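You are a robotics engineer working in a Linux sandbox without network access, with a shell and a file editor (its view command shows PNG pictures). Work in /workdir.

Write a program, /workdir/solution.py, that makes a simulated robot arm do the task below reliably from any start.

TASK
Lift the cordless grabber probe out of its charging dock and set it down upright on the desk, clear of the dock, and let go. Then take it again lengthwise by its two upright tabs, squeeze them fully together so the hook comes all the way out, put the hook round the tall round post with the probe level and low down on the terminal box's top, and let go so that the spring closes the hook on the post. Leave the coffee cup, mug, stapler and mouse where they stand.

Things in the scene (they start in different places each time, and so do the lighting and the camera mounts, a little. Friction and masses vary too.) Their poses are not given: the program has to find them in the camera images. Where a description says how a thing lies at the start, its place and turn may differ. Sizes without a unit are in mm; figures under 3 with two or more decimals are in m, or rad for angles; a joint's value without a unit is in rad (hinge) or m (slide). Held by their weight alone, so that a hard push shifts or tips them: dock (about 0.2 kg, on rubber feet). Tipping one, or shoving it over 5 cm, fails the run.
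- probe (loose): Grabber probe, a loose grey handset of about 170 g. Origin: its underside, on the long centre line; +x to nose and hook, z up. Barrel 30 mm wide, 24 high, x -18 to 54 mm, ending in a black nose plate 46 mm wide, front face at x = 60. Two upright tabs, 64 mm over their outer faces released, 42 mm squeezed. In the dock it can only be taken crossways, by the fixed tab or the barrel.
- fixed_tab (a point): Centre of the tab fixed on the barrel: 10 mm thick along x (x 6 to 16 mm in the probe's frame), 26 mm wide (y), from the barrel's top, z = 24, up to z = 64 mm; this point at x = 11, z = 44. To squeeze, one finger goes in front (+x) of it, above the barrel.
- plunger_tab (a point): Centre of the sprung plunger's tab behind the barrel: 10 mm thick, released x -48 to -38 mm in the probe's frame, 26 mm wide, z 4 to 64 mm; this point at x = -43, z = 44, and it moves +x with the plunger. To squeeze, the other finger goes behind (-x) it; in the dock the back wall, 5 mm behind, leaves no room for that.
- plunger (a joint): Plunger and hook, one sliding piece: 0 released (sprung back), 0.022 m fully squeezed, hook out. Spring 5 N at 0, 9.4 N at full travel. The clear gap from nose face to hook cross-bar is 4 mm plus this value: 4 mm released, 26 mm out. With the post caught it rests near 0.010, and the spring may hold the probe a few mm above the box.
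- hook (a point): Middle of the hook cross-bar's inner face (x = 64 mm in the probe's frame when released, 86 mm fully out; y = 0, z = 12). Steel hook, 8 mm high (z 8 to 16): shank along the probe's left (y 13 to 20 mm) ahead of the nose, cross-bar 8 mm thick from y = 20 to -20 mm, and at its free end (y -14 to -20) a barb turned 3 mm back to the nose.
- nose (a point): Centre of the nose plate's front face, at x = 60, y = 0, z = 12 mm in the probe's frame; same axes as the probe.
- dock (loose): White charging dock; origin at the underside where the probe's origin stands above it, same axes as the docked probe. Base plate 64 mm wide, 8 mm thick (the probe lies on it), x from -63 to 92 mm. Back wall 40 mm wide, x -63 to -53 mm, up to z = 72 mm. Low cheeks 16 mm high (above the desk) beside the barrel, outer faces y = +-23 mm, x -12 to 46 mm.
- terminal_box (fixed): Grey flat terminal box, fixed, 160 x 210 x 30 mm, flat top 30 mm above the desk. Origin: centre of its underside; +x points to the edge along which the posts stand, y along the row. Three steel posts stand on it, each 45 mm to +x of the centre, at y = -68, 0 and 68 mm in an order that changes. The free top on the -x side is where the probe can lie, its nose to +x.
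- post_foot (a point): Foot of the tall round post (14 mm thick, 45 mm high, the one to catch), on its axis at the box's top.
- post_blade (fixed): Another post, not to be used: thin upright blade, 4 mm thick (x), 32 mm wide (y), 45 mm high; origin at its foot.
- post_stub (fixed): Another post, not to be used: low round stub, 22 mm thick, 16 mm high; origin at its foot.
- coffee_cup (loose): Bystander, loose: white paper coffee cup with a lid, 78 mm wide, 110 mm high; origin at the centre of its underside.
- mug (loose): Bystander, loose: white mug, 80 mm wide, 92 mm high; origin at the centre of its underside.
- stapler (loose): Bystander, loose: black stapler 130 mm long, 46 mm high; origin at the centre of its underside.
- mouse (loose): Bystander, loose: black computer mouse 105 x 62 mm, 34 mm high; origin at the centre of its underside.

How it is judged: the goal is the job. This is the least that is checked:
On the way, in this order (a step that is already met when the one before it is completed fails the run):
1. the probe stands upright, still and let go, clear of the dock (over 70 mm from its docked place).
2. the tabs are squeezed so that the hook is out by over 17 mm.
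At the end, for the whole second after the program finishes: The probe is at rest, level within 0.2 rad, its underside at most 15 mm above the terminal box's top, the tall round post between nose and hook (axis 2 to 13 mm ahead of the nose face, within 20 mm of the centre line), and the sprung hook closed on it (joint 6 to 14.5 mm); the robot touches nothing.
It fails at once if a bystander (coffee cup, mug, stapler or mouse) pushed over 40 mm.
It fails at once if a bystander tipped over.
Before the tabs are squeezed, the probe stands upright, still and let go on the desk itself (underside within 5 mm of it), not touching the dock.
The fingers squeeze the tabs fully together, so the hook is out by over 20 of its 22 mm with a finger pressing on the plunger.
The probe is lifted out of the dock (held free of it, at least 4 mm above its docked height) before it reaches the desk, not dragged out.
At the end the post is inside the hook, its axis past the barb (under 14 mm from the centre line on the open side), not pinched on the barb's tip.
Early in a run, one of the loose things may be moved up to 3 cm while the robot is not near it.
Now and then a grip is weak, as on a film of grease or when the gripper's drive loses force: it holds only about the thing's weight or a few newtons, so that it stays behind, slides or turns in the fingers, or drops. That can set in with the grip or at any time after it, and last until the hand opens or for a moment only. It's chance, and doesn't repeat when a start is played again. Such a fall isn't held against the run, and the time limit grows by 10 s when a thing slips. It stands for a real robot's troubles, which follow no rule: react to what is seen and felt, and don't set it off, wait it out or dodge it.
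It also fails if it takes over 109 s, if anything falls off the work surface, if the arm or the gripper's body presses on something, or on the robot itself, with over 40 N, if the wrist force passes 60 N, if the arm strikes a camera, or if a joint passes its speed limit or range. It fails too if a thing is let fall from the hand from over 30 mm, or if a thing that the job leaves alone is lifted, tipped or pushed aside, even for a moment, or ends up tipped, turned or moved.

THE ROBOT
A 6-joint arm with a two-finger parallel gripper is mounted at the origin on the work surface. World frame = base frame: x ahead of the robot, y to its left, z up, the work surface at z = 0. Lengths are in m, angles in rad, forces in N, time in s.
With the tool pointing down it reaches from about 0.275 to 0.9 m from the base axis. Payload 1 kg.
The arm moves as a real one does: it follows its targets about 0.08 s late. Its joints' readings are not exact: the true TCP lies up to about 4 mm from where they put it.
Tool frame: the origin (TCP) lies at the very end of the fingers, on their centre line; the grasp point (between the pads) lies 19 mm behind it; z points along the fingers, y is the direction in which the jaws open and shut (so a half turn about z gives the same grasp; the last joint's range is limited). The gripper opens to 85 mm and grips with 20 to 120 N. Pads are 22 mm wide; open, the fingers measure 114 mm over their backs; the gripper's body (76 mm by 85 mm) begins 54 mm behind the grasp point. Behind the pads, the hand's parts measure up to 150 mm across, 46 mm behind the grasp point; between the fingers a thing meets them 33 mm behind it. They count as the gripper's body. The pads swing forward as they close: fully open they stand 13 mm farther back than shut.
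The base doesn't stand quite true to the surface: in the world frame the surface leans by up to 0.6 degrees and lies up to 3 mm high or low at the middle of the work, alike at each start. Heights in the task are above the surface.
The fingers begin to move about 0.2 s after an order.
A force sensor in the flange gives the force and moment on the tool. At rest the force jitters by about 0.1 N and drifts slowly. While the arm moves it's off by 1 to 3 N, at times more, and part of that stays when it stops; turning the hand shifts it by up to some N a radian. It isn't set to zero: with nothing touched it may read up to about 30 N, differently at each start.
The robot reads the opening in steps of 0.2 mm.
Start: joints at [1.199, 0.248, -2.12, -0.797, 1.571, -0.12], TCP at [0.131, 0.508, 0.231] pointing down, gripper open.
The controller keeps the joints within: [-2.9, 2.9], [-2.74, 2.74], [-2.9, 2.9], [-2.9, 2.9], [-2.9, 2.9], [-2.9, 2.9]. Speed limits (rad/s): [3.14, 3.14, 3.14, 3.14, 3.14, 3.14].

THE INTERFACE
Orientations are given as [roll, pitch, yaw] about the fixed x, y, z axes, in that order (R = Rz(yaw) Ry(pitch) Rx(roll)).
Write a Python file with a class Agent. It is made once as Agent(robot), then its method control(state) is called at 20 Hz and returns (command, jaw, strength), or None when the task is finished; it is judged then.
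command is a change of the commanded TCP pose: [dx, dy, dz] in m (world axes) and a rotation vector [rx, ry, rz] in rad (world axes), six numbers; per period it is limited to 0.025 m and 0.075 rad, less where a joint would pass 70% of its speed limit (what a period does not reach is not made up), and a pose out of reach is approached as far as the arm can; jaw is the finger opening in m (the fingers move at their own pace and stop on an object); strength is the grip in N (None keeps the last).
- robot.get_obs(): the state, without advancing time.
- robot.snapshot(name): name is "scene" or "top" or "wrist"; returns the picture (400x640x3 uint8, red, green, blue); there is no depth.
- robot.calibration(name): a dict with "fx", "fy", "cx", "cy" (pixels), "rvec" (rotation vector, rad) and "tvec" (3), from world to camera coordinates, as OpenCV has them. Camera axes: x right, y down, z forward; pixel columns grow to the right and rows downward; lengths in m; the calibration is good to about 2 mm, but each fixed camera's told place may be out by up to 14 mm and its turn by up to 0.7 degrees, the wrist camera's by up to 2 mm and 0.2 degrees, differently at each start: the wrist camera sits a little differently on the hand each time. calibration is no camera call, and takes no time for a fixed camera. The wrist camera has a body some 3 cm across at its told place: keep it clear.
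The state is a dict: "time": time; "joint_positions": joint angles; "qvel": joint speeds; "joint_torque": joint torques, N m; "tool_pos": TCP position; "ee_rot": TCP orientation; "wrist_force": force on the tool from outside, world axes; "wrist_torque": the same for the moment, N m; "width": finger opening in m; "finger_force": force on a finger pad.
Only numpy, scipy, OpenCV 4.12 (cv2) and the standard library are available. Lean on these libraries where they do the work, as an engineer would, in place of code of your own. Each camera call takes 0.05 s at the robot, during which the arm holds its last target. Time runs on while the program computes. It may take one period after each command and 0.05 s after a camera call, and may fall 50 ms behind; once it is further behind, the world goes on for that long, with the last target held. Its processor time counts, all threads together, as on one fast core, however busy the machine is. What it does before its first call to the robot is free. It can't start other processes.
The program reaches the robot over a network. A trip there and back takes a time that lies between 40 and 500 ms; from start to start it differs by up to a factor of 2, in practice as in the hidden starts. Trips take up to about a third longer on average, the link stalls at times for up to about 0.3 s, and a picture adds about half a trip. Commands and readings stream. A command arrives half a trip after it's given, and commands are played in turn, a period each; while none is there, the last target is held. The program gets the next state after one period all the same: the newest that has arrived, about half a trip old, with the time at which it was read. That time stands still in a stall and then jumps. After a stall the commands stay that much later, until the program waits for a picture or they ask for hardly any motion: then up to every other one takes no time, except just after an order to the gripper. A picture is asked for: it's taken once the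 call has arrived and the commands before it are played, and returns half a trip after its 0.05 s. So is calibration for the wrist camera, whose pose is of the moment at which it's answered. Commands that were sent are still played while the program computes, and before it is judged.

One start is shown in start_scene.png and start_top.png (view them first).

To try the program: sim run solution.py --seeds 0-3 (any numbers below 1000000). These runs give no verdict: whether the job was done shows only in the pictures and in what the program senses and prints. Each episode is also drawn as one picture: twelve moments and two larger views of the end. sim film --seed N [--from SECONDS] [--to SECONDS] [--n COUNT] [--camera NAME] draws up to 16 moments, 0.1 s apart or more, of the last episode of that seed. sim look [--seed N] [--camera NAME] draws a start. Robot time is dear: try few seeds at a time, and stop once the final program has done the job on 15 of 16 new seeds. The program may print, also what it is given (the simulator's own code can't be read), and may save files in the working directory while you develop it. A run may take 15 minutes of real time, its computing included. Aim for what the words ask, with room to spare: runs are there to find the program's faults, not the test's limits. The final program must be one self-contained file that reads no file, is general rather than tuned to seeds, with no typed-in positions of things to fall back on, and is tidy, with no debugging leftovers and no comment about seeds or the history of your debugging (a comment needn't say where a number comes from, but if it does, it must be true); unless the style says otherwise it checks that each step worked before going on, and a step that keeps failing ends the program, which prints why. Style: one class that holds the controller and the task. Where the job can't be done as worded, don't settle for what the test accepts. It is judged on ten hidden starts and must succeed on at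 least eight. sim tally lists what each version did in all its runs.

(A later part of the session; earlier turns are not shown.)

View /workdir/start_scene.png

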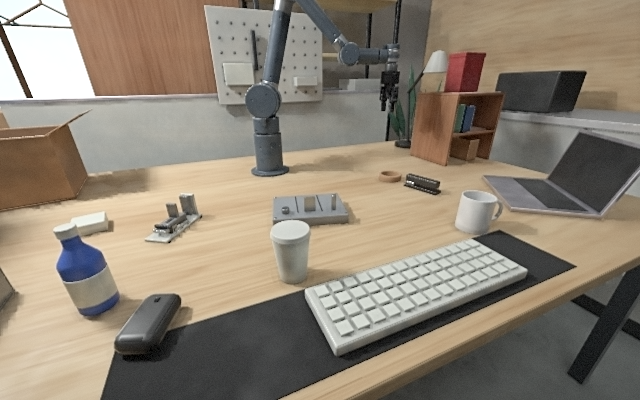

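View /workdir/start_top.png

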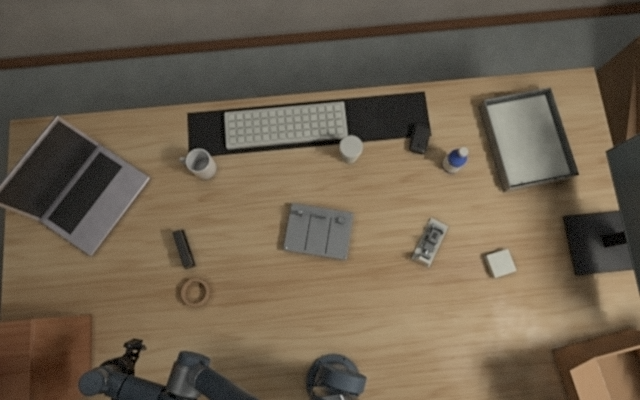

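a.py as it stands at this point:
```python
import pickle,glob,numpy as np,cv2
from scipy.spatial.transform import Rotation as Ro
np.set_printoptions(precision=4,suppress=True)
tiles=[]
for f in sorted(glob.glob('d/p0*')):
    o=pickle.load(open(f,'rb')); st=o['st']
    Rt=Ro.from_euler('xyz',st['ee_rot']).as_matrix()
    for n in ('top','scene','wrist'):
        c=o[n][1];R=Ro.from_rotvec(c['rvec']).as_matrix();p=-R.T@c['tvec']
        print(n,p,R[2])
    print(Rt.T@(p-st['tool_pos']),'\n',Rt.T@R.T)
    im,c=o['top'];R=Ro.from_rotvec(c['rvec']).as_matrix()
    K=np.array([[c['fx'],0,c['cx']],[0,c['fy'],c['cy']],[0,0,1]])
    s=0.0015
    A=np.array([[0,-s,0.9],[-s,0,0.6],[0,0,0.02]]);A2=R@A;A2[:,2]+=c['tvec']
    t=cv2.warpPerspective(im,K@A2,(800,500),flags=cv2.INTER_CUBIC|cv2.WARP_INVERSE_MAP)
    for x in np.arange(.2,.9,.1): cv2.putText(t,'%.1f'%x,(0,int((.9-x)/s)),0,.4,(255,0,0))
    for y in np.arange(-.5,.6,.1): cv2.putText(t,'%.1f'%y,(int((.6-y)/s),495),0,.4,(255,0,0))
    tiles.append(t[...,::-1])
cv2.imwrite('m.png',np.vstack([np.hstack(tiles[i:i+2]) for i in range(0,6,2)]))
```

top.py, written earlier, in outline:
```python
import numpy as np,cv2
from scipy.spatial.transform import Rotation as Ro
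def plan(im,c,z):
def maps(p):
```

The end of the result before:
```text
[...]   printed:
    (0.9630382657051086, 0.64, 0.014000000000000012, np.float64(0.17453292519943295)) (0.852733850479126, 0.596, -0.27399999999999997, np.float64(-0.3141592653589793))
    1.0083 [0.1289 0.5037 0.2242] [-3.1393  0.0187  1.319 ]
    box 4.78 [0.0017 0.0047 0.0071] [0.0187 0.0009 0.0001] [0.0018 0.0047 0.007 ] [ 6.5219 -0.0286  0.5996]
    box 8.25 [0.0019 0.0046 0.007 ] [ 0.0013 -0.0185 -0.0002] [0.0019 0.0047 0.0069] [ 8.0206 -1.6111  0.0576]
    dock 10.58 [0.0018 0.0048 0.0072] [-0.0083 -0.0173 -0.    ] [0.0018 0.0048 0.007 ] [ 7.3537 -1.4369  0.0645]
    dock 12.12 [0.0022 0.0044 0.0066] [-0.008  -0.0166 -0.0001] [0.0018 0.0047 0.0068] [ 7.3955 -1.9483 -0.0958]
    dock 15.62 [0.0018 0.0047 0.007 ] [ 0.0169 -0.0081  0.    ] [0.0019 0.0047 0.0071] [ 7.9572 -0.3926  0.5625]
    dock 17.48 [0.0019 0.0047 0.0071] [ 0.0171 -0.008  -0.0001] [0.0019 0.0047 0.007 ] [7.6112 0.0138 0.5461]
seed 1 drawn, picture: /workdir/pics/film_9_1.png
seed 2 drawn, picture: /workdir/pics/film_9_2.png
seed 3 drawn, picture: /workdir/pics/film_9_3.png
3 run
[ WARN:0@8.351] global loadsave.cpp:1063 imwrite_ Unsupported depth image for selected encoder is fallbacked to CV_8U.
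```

```bash
cd /workdir; cat > a.py <<'E'
import pickle,glob,numpy as np,cv2
fs=sorted(glob.glob('d/p1*'))
for k,f in enumerate(fs):
    o,l=pickle.load(open(f,'rb'))
    t=[x[1][...,::-1] for x in o[1:]]
    cv2.imwrite(f'm{k}.png',np.vstack([np.hstack(t[i:i+2]) for i in range(0,6,2)]))
    print([round(x[0]['width'],4) for x in l[-22:]])
print([(round(x[0]['time'],2),np.round(x[0]['tool_pos'][2],4)) for x in l[:15]])
E
python3 a.py
```

View /workdir/m0.png

View /workdir/m1.png

View /workdir/m2.png

```text
[0.0851, 0.0851, 0.0851, 0.0851, 0.0851, 0.0851, 0.0851, 0.0851, 0.0851, 0.0851, 0.0851, 0.0835, 0.0783, 0.0716, 0.0646, 0.0574, 0.0499, 0.0428, 0.0421, 0.0421, 0.0421, 0.0421]
[0.0851, 0.0851, 0.0851, 0.0851, 0.0851, 0.0851, 0.0851, 0.0851, 0.0851, 0.0851, 0.0851, 0.0826, 0.0762, 0.0716, 0.0646, 0.0635, 0.0635, 0.0421, 0.0421, 0.0421, 0.0421, 0.0421]
[0.0851, 0.0851, 0.0851, 0.0851, 0.0851, 0.0851, 0.0851, 0.0851, 0.0851, 0.0851, 0.0851, 0.0851, 0.0794, 0.0773, 0.0705, 0.061, 0.0537, 0.0461, 0.0421, 0.0421, 0.0421, 0.0421]
[(0.0, np.float64(0.2244)), (1.01, np.float64(0.2243)), (1.06, np.float64(0.2243)), (1.18, np.float64(0.2243)), (1.22, np.float64(0.2243)), (1.27, np.float64(0.2244)), (1.32, np.float64(0.2243)), (1.36, np.float64(0.2243)), (1.38, np.float64(0.2244)), (1.43, np.float64(0.2243)), (1.53, np.float64(0.226)), (1.58, np.float64(0.2278)), (1.63, np.float64(0.2286)), (1.66, np.float64(0.2285)), (1.71, np.float64(0.2279))]
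```

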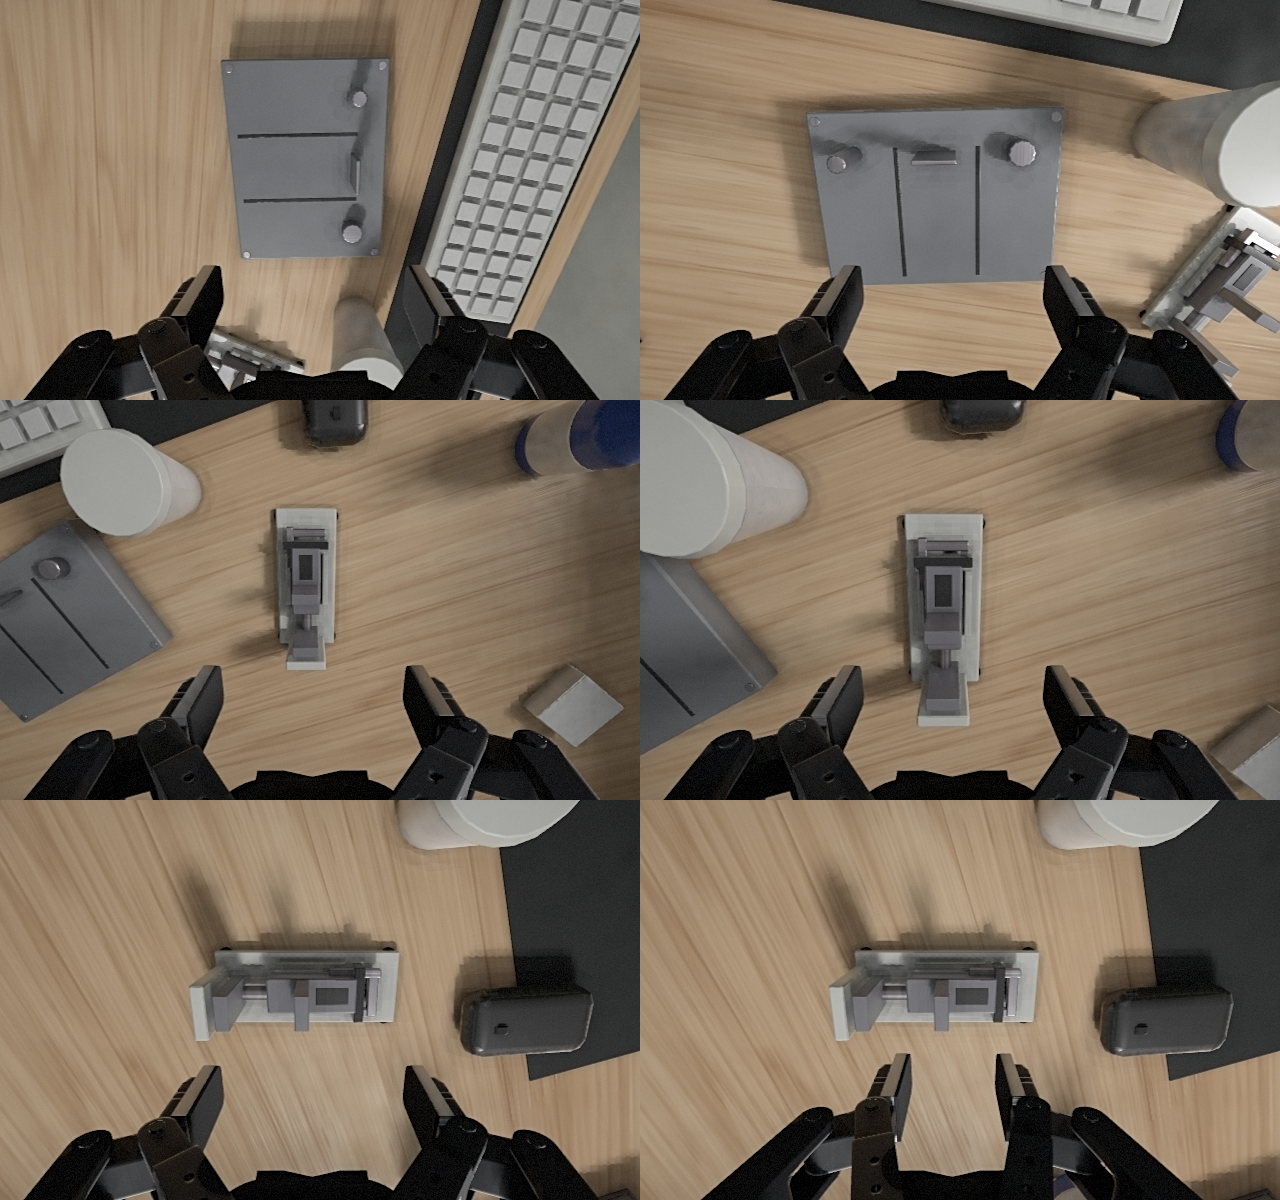

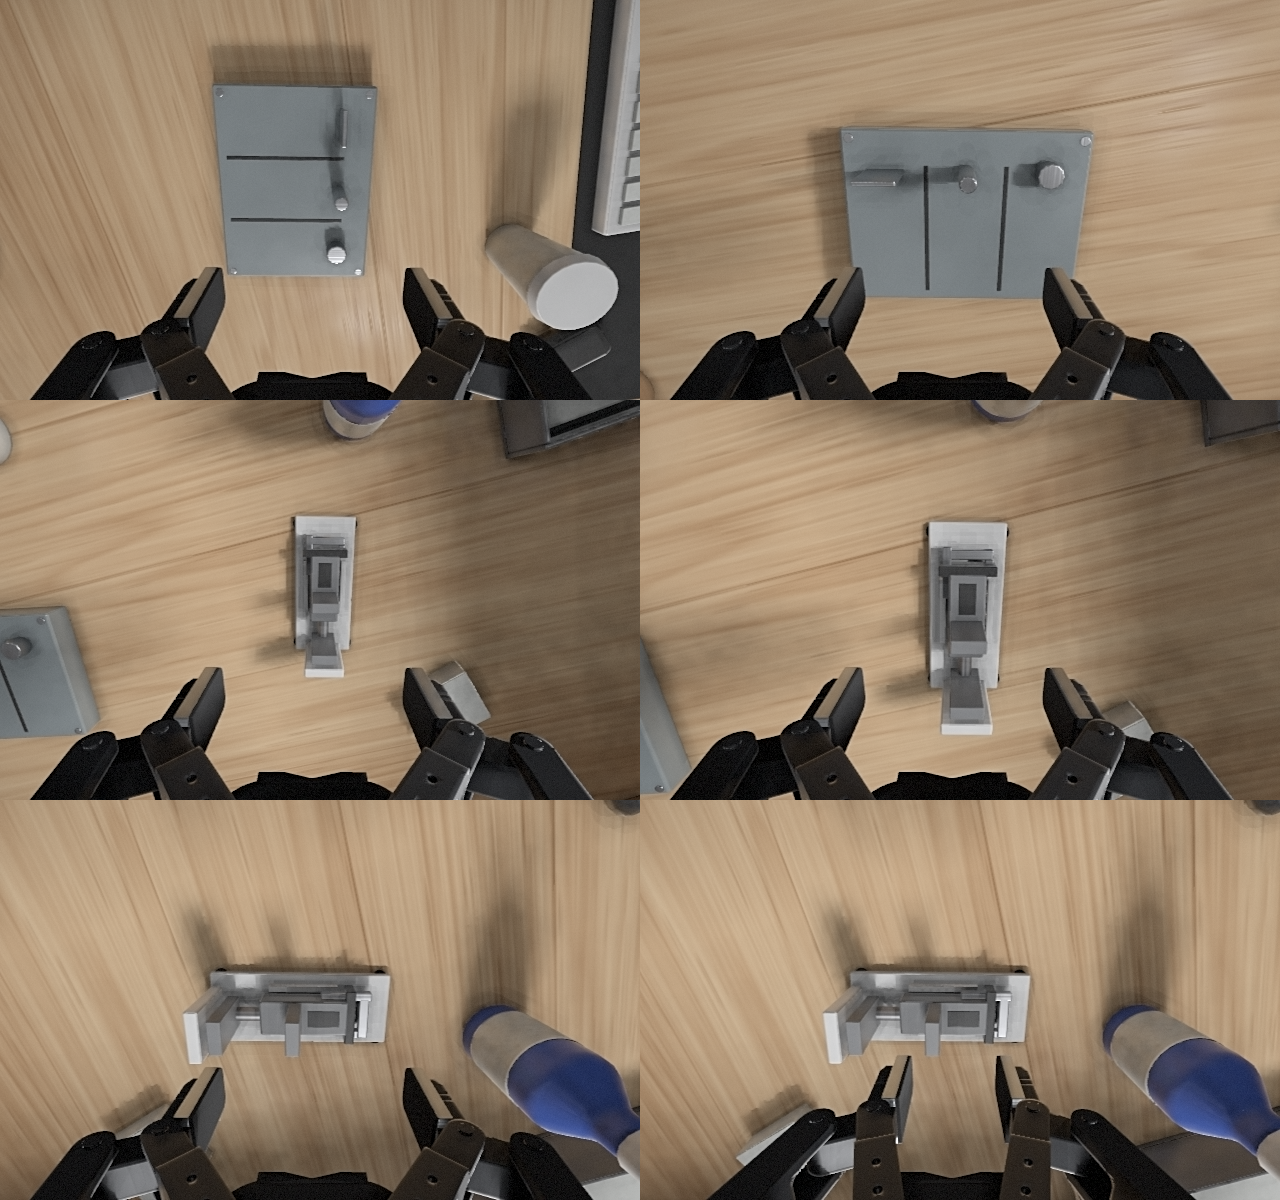

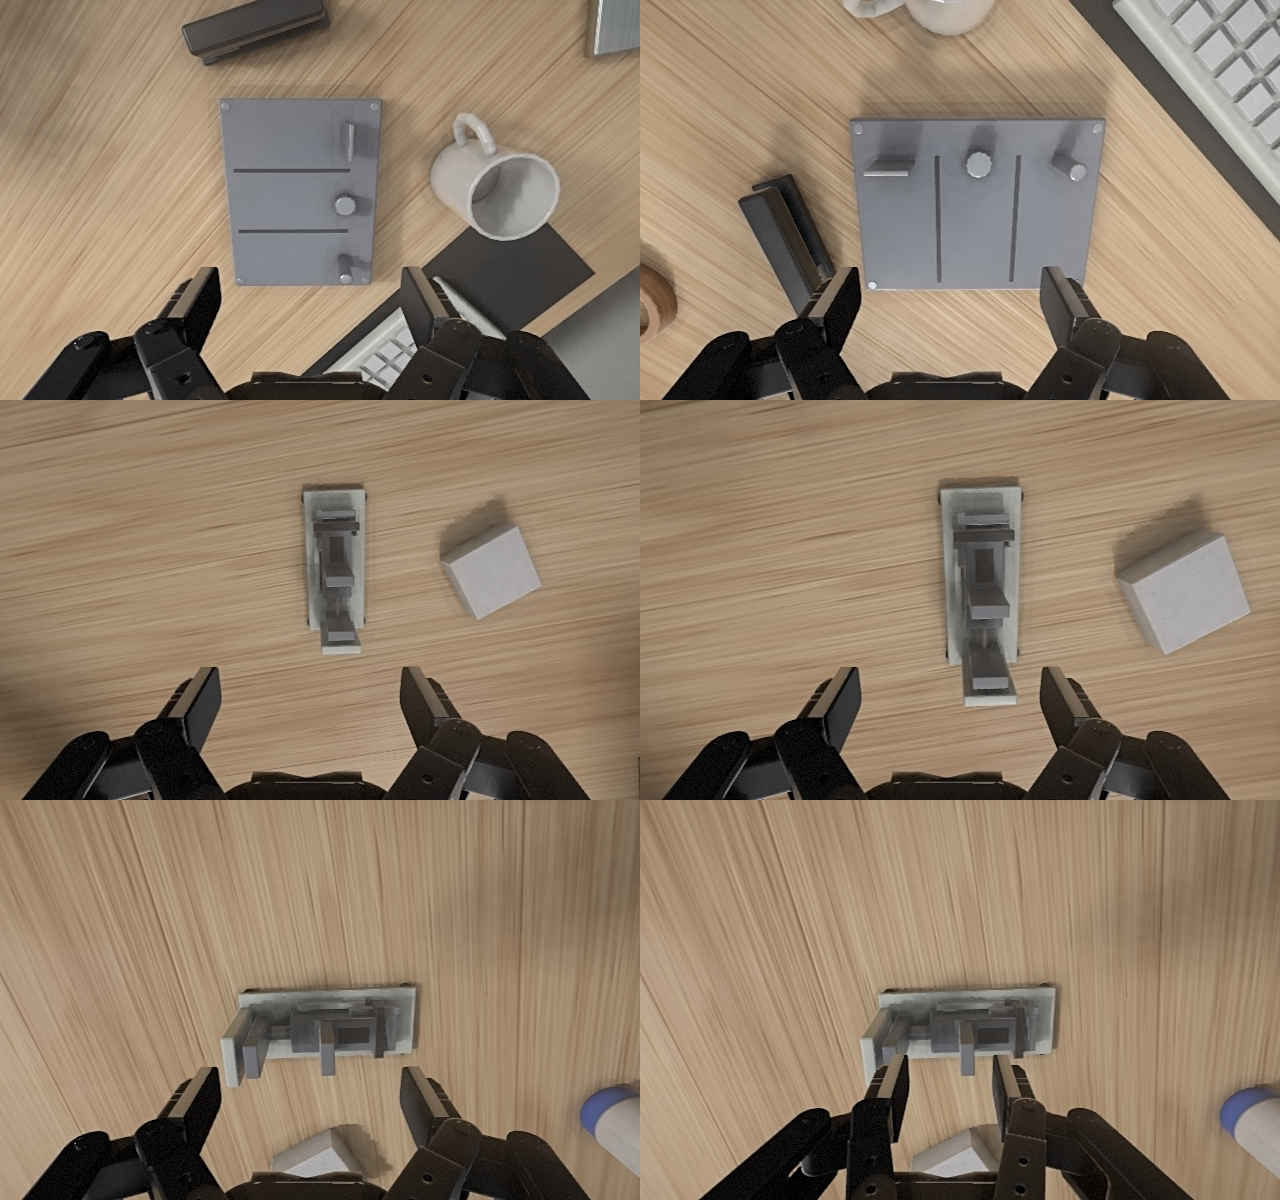

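```bash
cd /workdir; cat > a.py <<'E'
import pickle,glob,numpy as np,cv2
fs=sorted(glob.glob('d/p1*'))
T=[]
for k,f in enumerate(fs[:2]):
    o,l=pickle.load(open(f,'rb'))
    a=o[4][1][100:340,240:380,::-1]; b=o[5][1][140:280,175:415,::-1]
    T.append(np.hstack([cv2.resize(a,None,fx=2.5,fy=2.5,interpolation=cv2.INTER_CUBIC),cv2.resize(b,(1029,600),interpolation=cv2.INTER_CUBIC)]))
cv2.imwrite('m.png',np.vstack(T))
E
python3 a.py
```

View /workdir/m.png

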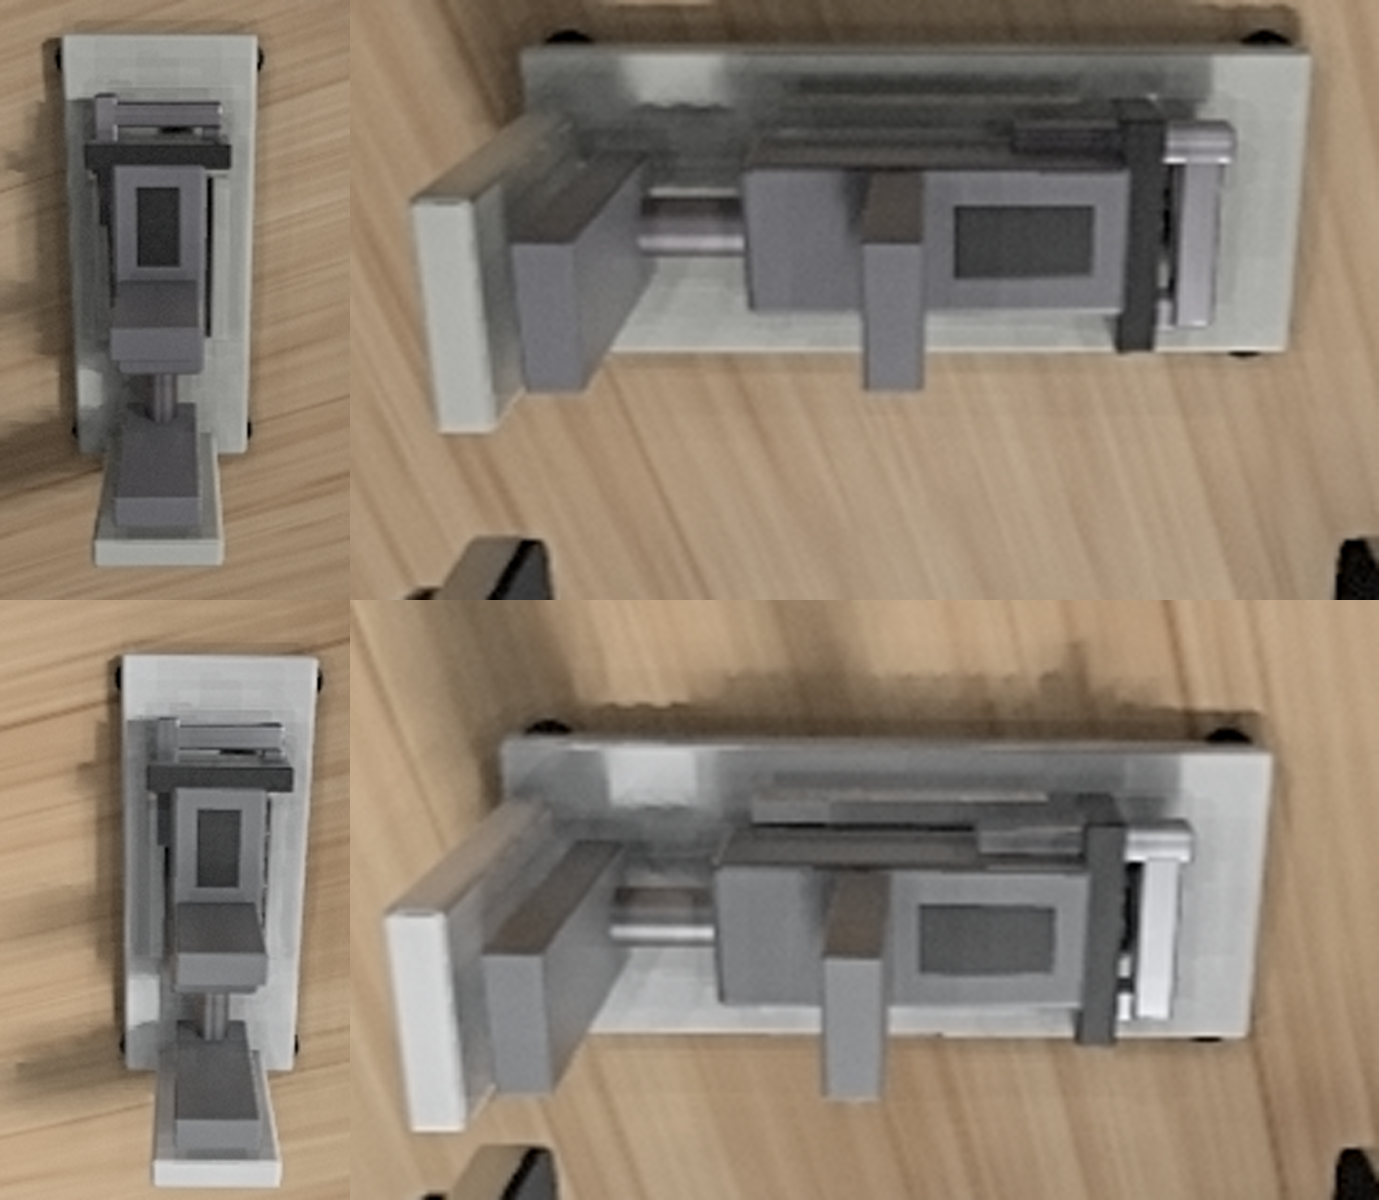

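```bash
cd /workdir; cat > vis.py <<'E'
import cv2
import numpy as np
from scipy.optimize import least_squares
from scipy.spatial.transform import Rotation

MM = 1e-3
BODY = MM * np.array([(-18, 54, -15, 15, 0, 24), (54, 60, -23, 23, 0, 24), (6, 16, -13, 13, 24, 64), (21, 47, -8, 8, 24, 24.2)])
SLIDER = MM * np.array([(-48, -38, -13, 13, 4, 64), (64, 72, -20, 20, 8, 16)])
DOCK = MM * np.array([(-63, 92, -32, 32, -8, 0), (-63, -53, -20, 20, 0, 64)])
BOX = MM * np.array([(-80, 80, -105, 105, 0, 30), (-68, 48, 32.5, 35.5, 30, 30.2), (-68, 48, -35.5, -32.5, 30, 30.2)])

class V:
    @staticmethod
    def pose(position, rotvec=(0, 0, 0)):
        T = np.eye(4)
        T[:3, :3] = Rotation.from_rotvec(rotvec).as_matrix()
        T[:3, 3] = position
        return T

    @staticmethod
    def apply(T, points):
        return points @ T[:3, :3].T + T[:3, 3]

    @staticmethod
    def block_edges(blocks, spacing):
        points, tangents = [], []
        for lo, hi in zip(blocks[:, 0::2], blocks[:, 1::2]):
            flat = hi[2] - lo[2] < MM
            for axis in range(2 if flat else 3):
                n = max(2, round((hi[axis] - lo[axis]) / spacing))
                along = lo[axis] + (np.arange(n) + 0.5) / n * (hi[axis] - lo[axis])
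                b, c = [k for k in range(3) if k != axis]
                for u in (lo[b], hi[b]):
                    for v in (hi[c],) if flat else (lo[c], hi[c]):
                        p = np.empty((n, 3))
                        p[:, axis], p[:, b], p[:, c] = along, u, v
                        points.append(p)
                        tangents.append(np.tile(np.eye(3)[axis], (n, 1)))
        return np.vstack(points), np.vstack(tangents)

    @staticmethod
    def hidden(points, eye, blocks):
        ray = (eye - points + 1e-12)[:, None]
        a = (blocks[:, 0::2] + 0.1 * MM - points[:, None]) / ray
        b = (blocks[:, 1::2] - 0.1 * MM - points[:, None]) / ray
        enter, leave = np.minimum(a, b).max(2), np.maximum(a, b).min(2)
        return ((enter < leave) & (leave > 0)).any(1)

    @staticmethod
    def hand_blocks(width):
        w = width / 2 / MM
        back = 13 * (width / 0.085) ** 2
        side = [(-13, 13, w - 1, w + 16, -55 - back, 2 - back), (-21, 21, w - 10, w + 22, -110, -34 - back), (-16, 16, 0, w + 50, -110, -45 - back)]
        other = [(a, b, -d, -c, e, f) for a, b, c, d, e, f in side]
        return MM * np.array(side + other + [(-42, 42, -45, 45, -130, -70)])

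    def make_view(self, image, K, camera, tool, width):
        rgb = cv2.GaussianBlur(image.astype(np.float32), (0, 0), 0.7) + 12
        channels = np.dstack([np.log(rgb.mean(2)), 2 * np.log(rgb[..., 0] / rgb[..., 2])])
        slopes = np.dstack([cv2.Sobel(channels, -1, 1, 0, scale=1 / 8), cv2.Sobel(channels, -1, 0, 1, scale=1 / 8)])
        return dict(K=K, camera=camera, tool=tool, width=width, slopes=slopes, image=image)

    def project(self, view, T, points):
        p = self.apply(np.linalg.inv(view["camera"]) @ T, points) @ view["K"].T
        return p[..., :2] / p[..., 2:]

    def visible(self, view, T, edges, blocks, others=()):
        points, tangents = edges
        keep = np.ones(len(points), bool)
        for frame, solids in [(T, blocks), (view["tool"], self.hand_blocks(view["width"])), *others]:
            inverse = np.linalg.inv(frame)
            keep &= ~self.hidden(self.apply(inverse @ T, points), self.apply(inverse, view["camera"][:3, 3]), solids)
        uv = self.project(view, T, points)
        keep &= ((uv > 4) & (uv < (635, 395))).all(1)
        return points[keep], tangents[keep]

    def normals(self, view, T, edges):
        uv = self.project(view, T, edges[0])
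        d = self.project(view, T, edges[0] + 1e-4 * edges[1]) - uv
        d /= np.linalg.norm(d, axis=1, keepdims=True) + 1e-12
        return uv, d[:, ::-1] * (1, -1)

    @staticmethod
    def contrast(slopes, nx, ny):
        across = np.hypot(slopes[..., 0] * nx + slopes[..., 2] * ny, slopes[..., 1] * nx + slopes[..., 3] * ny)
        along = np.hypot(slopes[..., 0] * ny - slopes[..., 2] * nx, slopes[..., 1] * ny - slopes[..., 3] * nx)
        return np.maximum(across - along, 0)

    def profiles(self, view, uv, normal, offsets):
        at = (uv[:, None] + offsets[:, None] * normal[:, None]).astype(np.float32)
        slopes = cv2.remap(view["slopes"], at, None, cv2.INTER_LINEAR)
        return self.contrast(slopes, normal[:, :1], normal[:, 1:])

    def support(self, view, T, edges):
        if len(edges[0]) < 8:
            return 0.0
        c = self.profiles(view, *self.normals(view, T, edges), np.array([-0.7, 0, 0.7])).max(1)
        return float(np.mean(c / (c + 0.03)))

    def search(self, view, T, edges, reach, turn, count=3):
        """Best few shifts and turns of T in its own plane."""
        uv, normal = self.normals(view, T, edges)
        bins = np.round(np.arctan2(normal[:, 1], normal[:, 0]) / np.pi * 8).astype(int) % 8
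        if "maps" not in view:
            maps = []
            for k in range(8):
                c = self.contrast(view["slopes"], np.float32(np.cos(k * np.pi / 8)), np.float32(np.sin(k * np.pi / 8)))
                maps.append(cv2.GaussianBlur(c / (c + 0.05), (0, 0), 1.5))
            view["maps"] = np.array(maps)
        steps = np.arange(-reach, reach + 1e-6, 2 * MM)
        shifts = np.array([(x, y, 0) for x in steps for y in steps])
        P = view["K"] @ (np.linalg.inv(view["camera"]) @ T)[:3]
        moved = (shifts @ P[:, :3].T).astype(np.float32)
        found = []
        for angle in np.linspace(-turn, turn, 2 * round(turn / 0.04) + 1):
            p = self.apply(P @ self.pose((0, 0, 0), (0, 0, angle)), edges[0]).astype(np.float32)
            u, v, w = (p[:, k] + moved[:, k, None] for k in range(3))
            score = view["maps"][bins, np.clip(v / w + 0.5, 0, 399).astype(int), np.clip(u / w + 0.5, 0, 639).astype(int)].mean(1)
            found.append((score.max(), T @ self.pose(shifts[score.argmax()], (0, 0, angle))))
        return [f[1] for f in sorted(found, key=lambda f: -f[0])[:count]]

    def refine(self, view, start, edges, sigma):
        x = np.zeros(6)
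        sigma = np.array(sigma)
        def moved(x):
            return start @ self.pose(x[:3] * sigma[:3], x[3:] * sigma[3:])
        for window in (4, 3, 2, 1.5):
            uv, normal = self.normals(view, moved(x), edges)
            offsets = np.arange(-window - 1, window + 1.1, 0.25)
            c = self.profiles(view, uv, normal, offsets)
            peak = (c[:, 1:-1] > c[:, :-2]) & (c[:, 1:-1] >= c[:, 2:])
            merit = peak * (c / (c + 0.05) * np.exp(-0.5 * (offsets / window) ** 2))[:, 1:-1]
            target = uv + offsets[1:-1][merit.argmax(1), None] * normal
            weight = merit.max(1)
            def residuals(x):
                miss = ((self.project(view, moved(x), edges[0]) - target) * normal).sum(1)
                return np.r_[weight * miss, x]
            x = least_squares(residuals, x, loss="soft_l1", f_scale=0.4, max_nfev=6).x
        return moved(x)

    def fit(self, view, guess, blocks, spacing, reach, turn, sigma, others=()):
        edges = self.block_edges(blocks, spacing)
        seen = self.visible(view, guess, edges, blocks, others)
        best = (0.0, guess)
        for T in self.search(view, guess, (seen[0][::2], seen[1][::2]), reach, turn):
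            seen = self.visible(view, T, edges, blocks, others)
            T = self.refine(view, T, seen, sigma)
            best = max(best, (self.support(view, T, seen), T), key=lambda f: f[0])
        return best

    def post_edges(self, view, box, kind, y):
        if kind == "blade":
            block = MM * np.array([(43, 47, -16, 16, 30, 75)]) + (0, 0, y, y, 0, 0)
            return self.block_edges(block, 2 * MM), block
        radius, top = (7 * MM, 75 * MM) if kind == "tall" else (11 * MM, 46 * MM)
        axis = np.array([45 * MM, y, 0])
        a = np.linspace(0, 2 * np.pi, 32, endpoint=False)
        ring = np.c_[np.cos(a), np.sin(a), 0 * a]
        points, tangents = [axis + radius * ring + (0, 0, top)], [np.cross((0, 0, 1), ring)]
        eye = self.apply(np.linalg.inv(box), view["camera"][:3, 3]) - axis
        side = np.cross(eye, (0, 0, 1))
        side *= radius / np.linalg.norm(side)
        heights = np.arange(32 * MM, top, 4 * MM)[:, None] * (0, 0, 1)
        for s in (side, -side):
            points.append(axis + s + heights)
            tangents.append(np.tile((0, 0, 1), (len(heights), 1)))
        r = 0.7 * radius
        return (np.vstack(points), np.vstack(tangents)), np.array([(axis[0] - r, axis[0] + r, y - r, y + r, 0.03, top)])

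    def post_scores(self, view, box, others=()):
        return np.array([[self.support(view, box, self.visible(view, box, *self.post_edges(view, box, kind, y), others))
                          for y in (-0.068, 0, 0.068)] for kind in ("tall", "blade", "stub")])
E
cat > t1.py <<'E'
import pickle,glob,time,itertools
from vis import *
from top import plan,maps,find
cv2.setNumThreads(1)
np.set_printoptions(precision=4,suppress=True)
v=V()
def mk(im,c,st):
    K=np.array([[c['fx'],0,c['cx']],[0,c['fy'],c['cy']],[0,0,1]])
    return v.make_view(im,K,np.linalg.inv(v.pose(c['tvec'],c['rvec'])),v.pose(st['tool_pos'],Rotation.from_euler('xyz',st['ee_rot']).as_rotvec()),st['width'])
def draw(view,T,pts,crop=True):
    im=cv2.resize(view['image'][...,::-1],None,fx=3,fy=3,interpolation=cv2.INTER_CUBIC)
    uv=v.project(view,T,pts)*3+1
    for p in uv: cv2.circle(im,tuple(np.round(p).astype(int)),1,(0,0,255),-1)
    c=((uv.max(0)+uv.min(0))/2).astype(int); x=np.clip(c[0]-400,0,1920-800);y=np.clip(c[1]-350,0,1200-700)
    return im[y:y+700,x:x+800]
def show(T): return np.r_[T[:3,3]*1000,Rotation.from_matrix(T[:3,:3]).as_euler('xyz')]
if __name__=='__main__':
 tiles=[]
 for f in sorted(glob.glob('d/p1*')):
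    o,l=pickle.load(open(f,'rb'))
    th,l=maps(plan(o[0][1],o[0][2],.025));b=find(th,l,.16,.21,.4);d=find(th,l,.158,.066,.4);print(np.round(b,3),np.round(d,3))
    for tag,im,c,st in o[1:6]:
        t=time.time();view=mk(im,c,st)
        if tag=='box':
            bl=BOX;r=[v.fit(view,v.pose((b[1],b[2],0),(0,0,b[3]+k)),BOX,6*MM,.04,.08,(.01,.01,.005,.01,.01,.1)) for k in (0,np.pi)]
            S=v.post_scores(view,r[0][1]);print(S.round(2).tolist(),v.post_scores(view,r[1][1]).round(2).tolist())
            pts=np.vstack([v.post_edges(view,r[0][1],k,(-.068,0,.068)[S[i].argmax()])[0][0] for i,k in enumerate(('tall','blade','stub'))])
        else:
            bl=np.vstack([BODY,SLIDER,DOCK]);pts=np.zeros((0,3))
            r=[v.fit(view,v.pose((d[1],d[2],.008),(0,0,d[3]+k))@v.pose((-.012,0,0)),bl,3*MM,.04,.12,(.01,.01,.005,.01,.01,.1)) for k in (0,np.pi)]
        print(tag,round(r[0][0],3),round(r[1][0],3),show(r[0][1]),round(time.time()-t,2))
        T=r[0][1];tiles.append(draw(view,T,np.vstack([pts,v.visible(view,T,v.block_edges(bl,2*MM),bl)[0]])))
 cv2.imwrite('m.png',np.vstack([np.hstack([tiles[0],tiles[6]]),np.hstack([tiles[3],tiles[9]])]))
E
OMP_NUM_THREADS=1 python3 t1.py
```

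View /workdir/m.png

```text
[0.963 0.64  0.014 0.175] [ 0.853  0.596 -0.274 -0.314]
[[0.2, 0.31, 0.61], [0.09, 0.54, 0.18], [0.74, 0.21, 0.4]] [[0.04, 0.03, 0.04], [0.05, 0.04, 0.04], [0.04, 0.04, 0.03]]
box 0.819 0.774 [633.47    28.6602  -5.6595  -0.0069  -0.0071   0.1972] 0.22
[[0.26, 0.13, 0.59], [0.25, 0.55, 0.25], [0.69, 0.2, 0.42]] [[0.0, 0.04, 0.03], [0.05, 0.03, 0.04], [0.03, 0.05, 0.03]]
box 0.84 0.768 [632.3022  31.1503  -3.7637  -0.0043   0.0193   0.1947] 0.28
dock 0.731 0.547 [ 580.5292 -254.2635    5.284     0.014     0.0147   -0.3201] 0.41
dock 0.757 0.604 [ 578.6609 -253.9133    4.7118    0.0162    0.0107   -0.3175] 0.28
dock 0.674 0.433 [ 580.4705 -256.9384    4.5272    0.006     0.0085   -0.3153] 0.34
[ 0.975  0.472 -0.006 -0.175] [ 0.911  0.476 -0.418 -0.244]
[[0.55, 0.63, 0.11], [0.07, 0.29, 0.36], [0.82, 0.3, 0.09]] [[0.04, 0.04, 0.03], [0.04, 0.04, 0.03], [0.05, 0.04, 0.05]]
box 0.826 0.767 [451.7055 -10.0025  -5.0615  -0.0053   0.0009  -0.1872] 0.18
[[0.21, 0.38, 0.21], [0.13, 0.15, 0.45], [0.69, 0.34, 0.22]] [[0.0, 0.0, 0.0], [0.0, 0.0, 0.0], [0.0, 0.0, 0.0]]
box 0.843 0.783 [447.104   -6.1613  -2.5595  -0.0057   0.0709  -0.1905] 0.19
dock 0.73 0.582 [ 447.1471 -416.3104    5.3874   -0.0021    0.0054   -0.2605] 0.39
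dock 0.766 0.636 [ 446.886  -415.7011    6.774    -0.004     0.0047   -0.2592] 0.3
dock 0.705 0.453 [ 448.6156 -419.1002    4.4517    0.009     0.0055   -0.2562] 0.38
[0.972 0.588 0.278 0.733] [ 0.822  0.364 -0.298 -0.175]
[[0.0, 0.15, 0.13], [0.06, 0.07, 0.48], [0.37, 0.79, 0.09]] [[0.03, 0.03, 0.0], [0.04, 0.04, 0.05], [0.03, 0.03, 0.05]]
box 0.788 0.738 [595.8068 255.6402  -2.6483   0.0014   0.0004   0.7338] 0.29
[[0.49, 0.27, 0.14], [0.21, 0.2, 0.55], [0.25, 0.78, 0.26]] [[0.0, 0.0, 0.0], [0.03, 0.02, 0.04], [0.04, 0.02, 0.0]]
box 0.797 0.739 [591.0398 257.5713  -3.8457   0.0115   0.0398   0.7315] 0.22
dock 0.702 0.487 [ 358.7935 -316.341     4.8569    0.011     0.0011   -0.1363] 0.3
dock 0.708 0.477 [ 358.738  -317.0189    5.1335    0.0058   -0.0043   -0.1388] 0.28
dock 0.677 0.442 [ 358.6108 -320.8115    5.5717    0.0047    0.0089   -0.1354] 0.34
```

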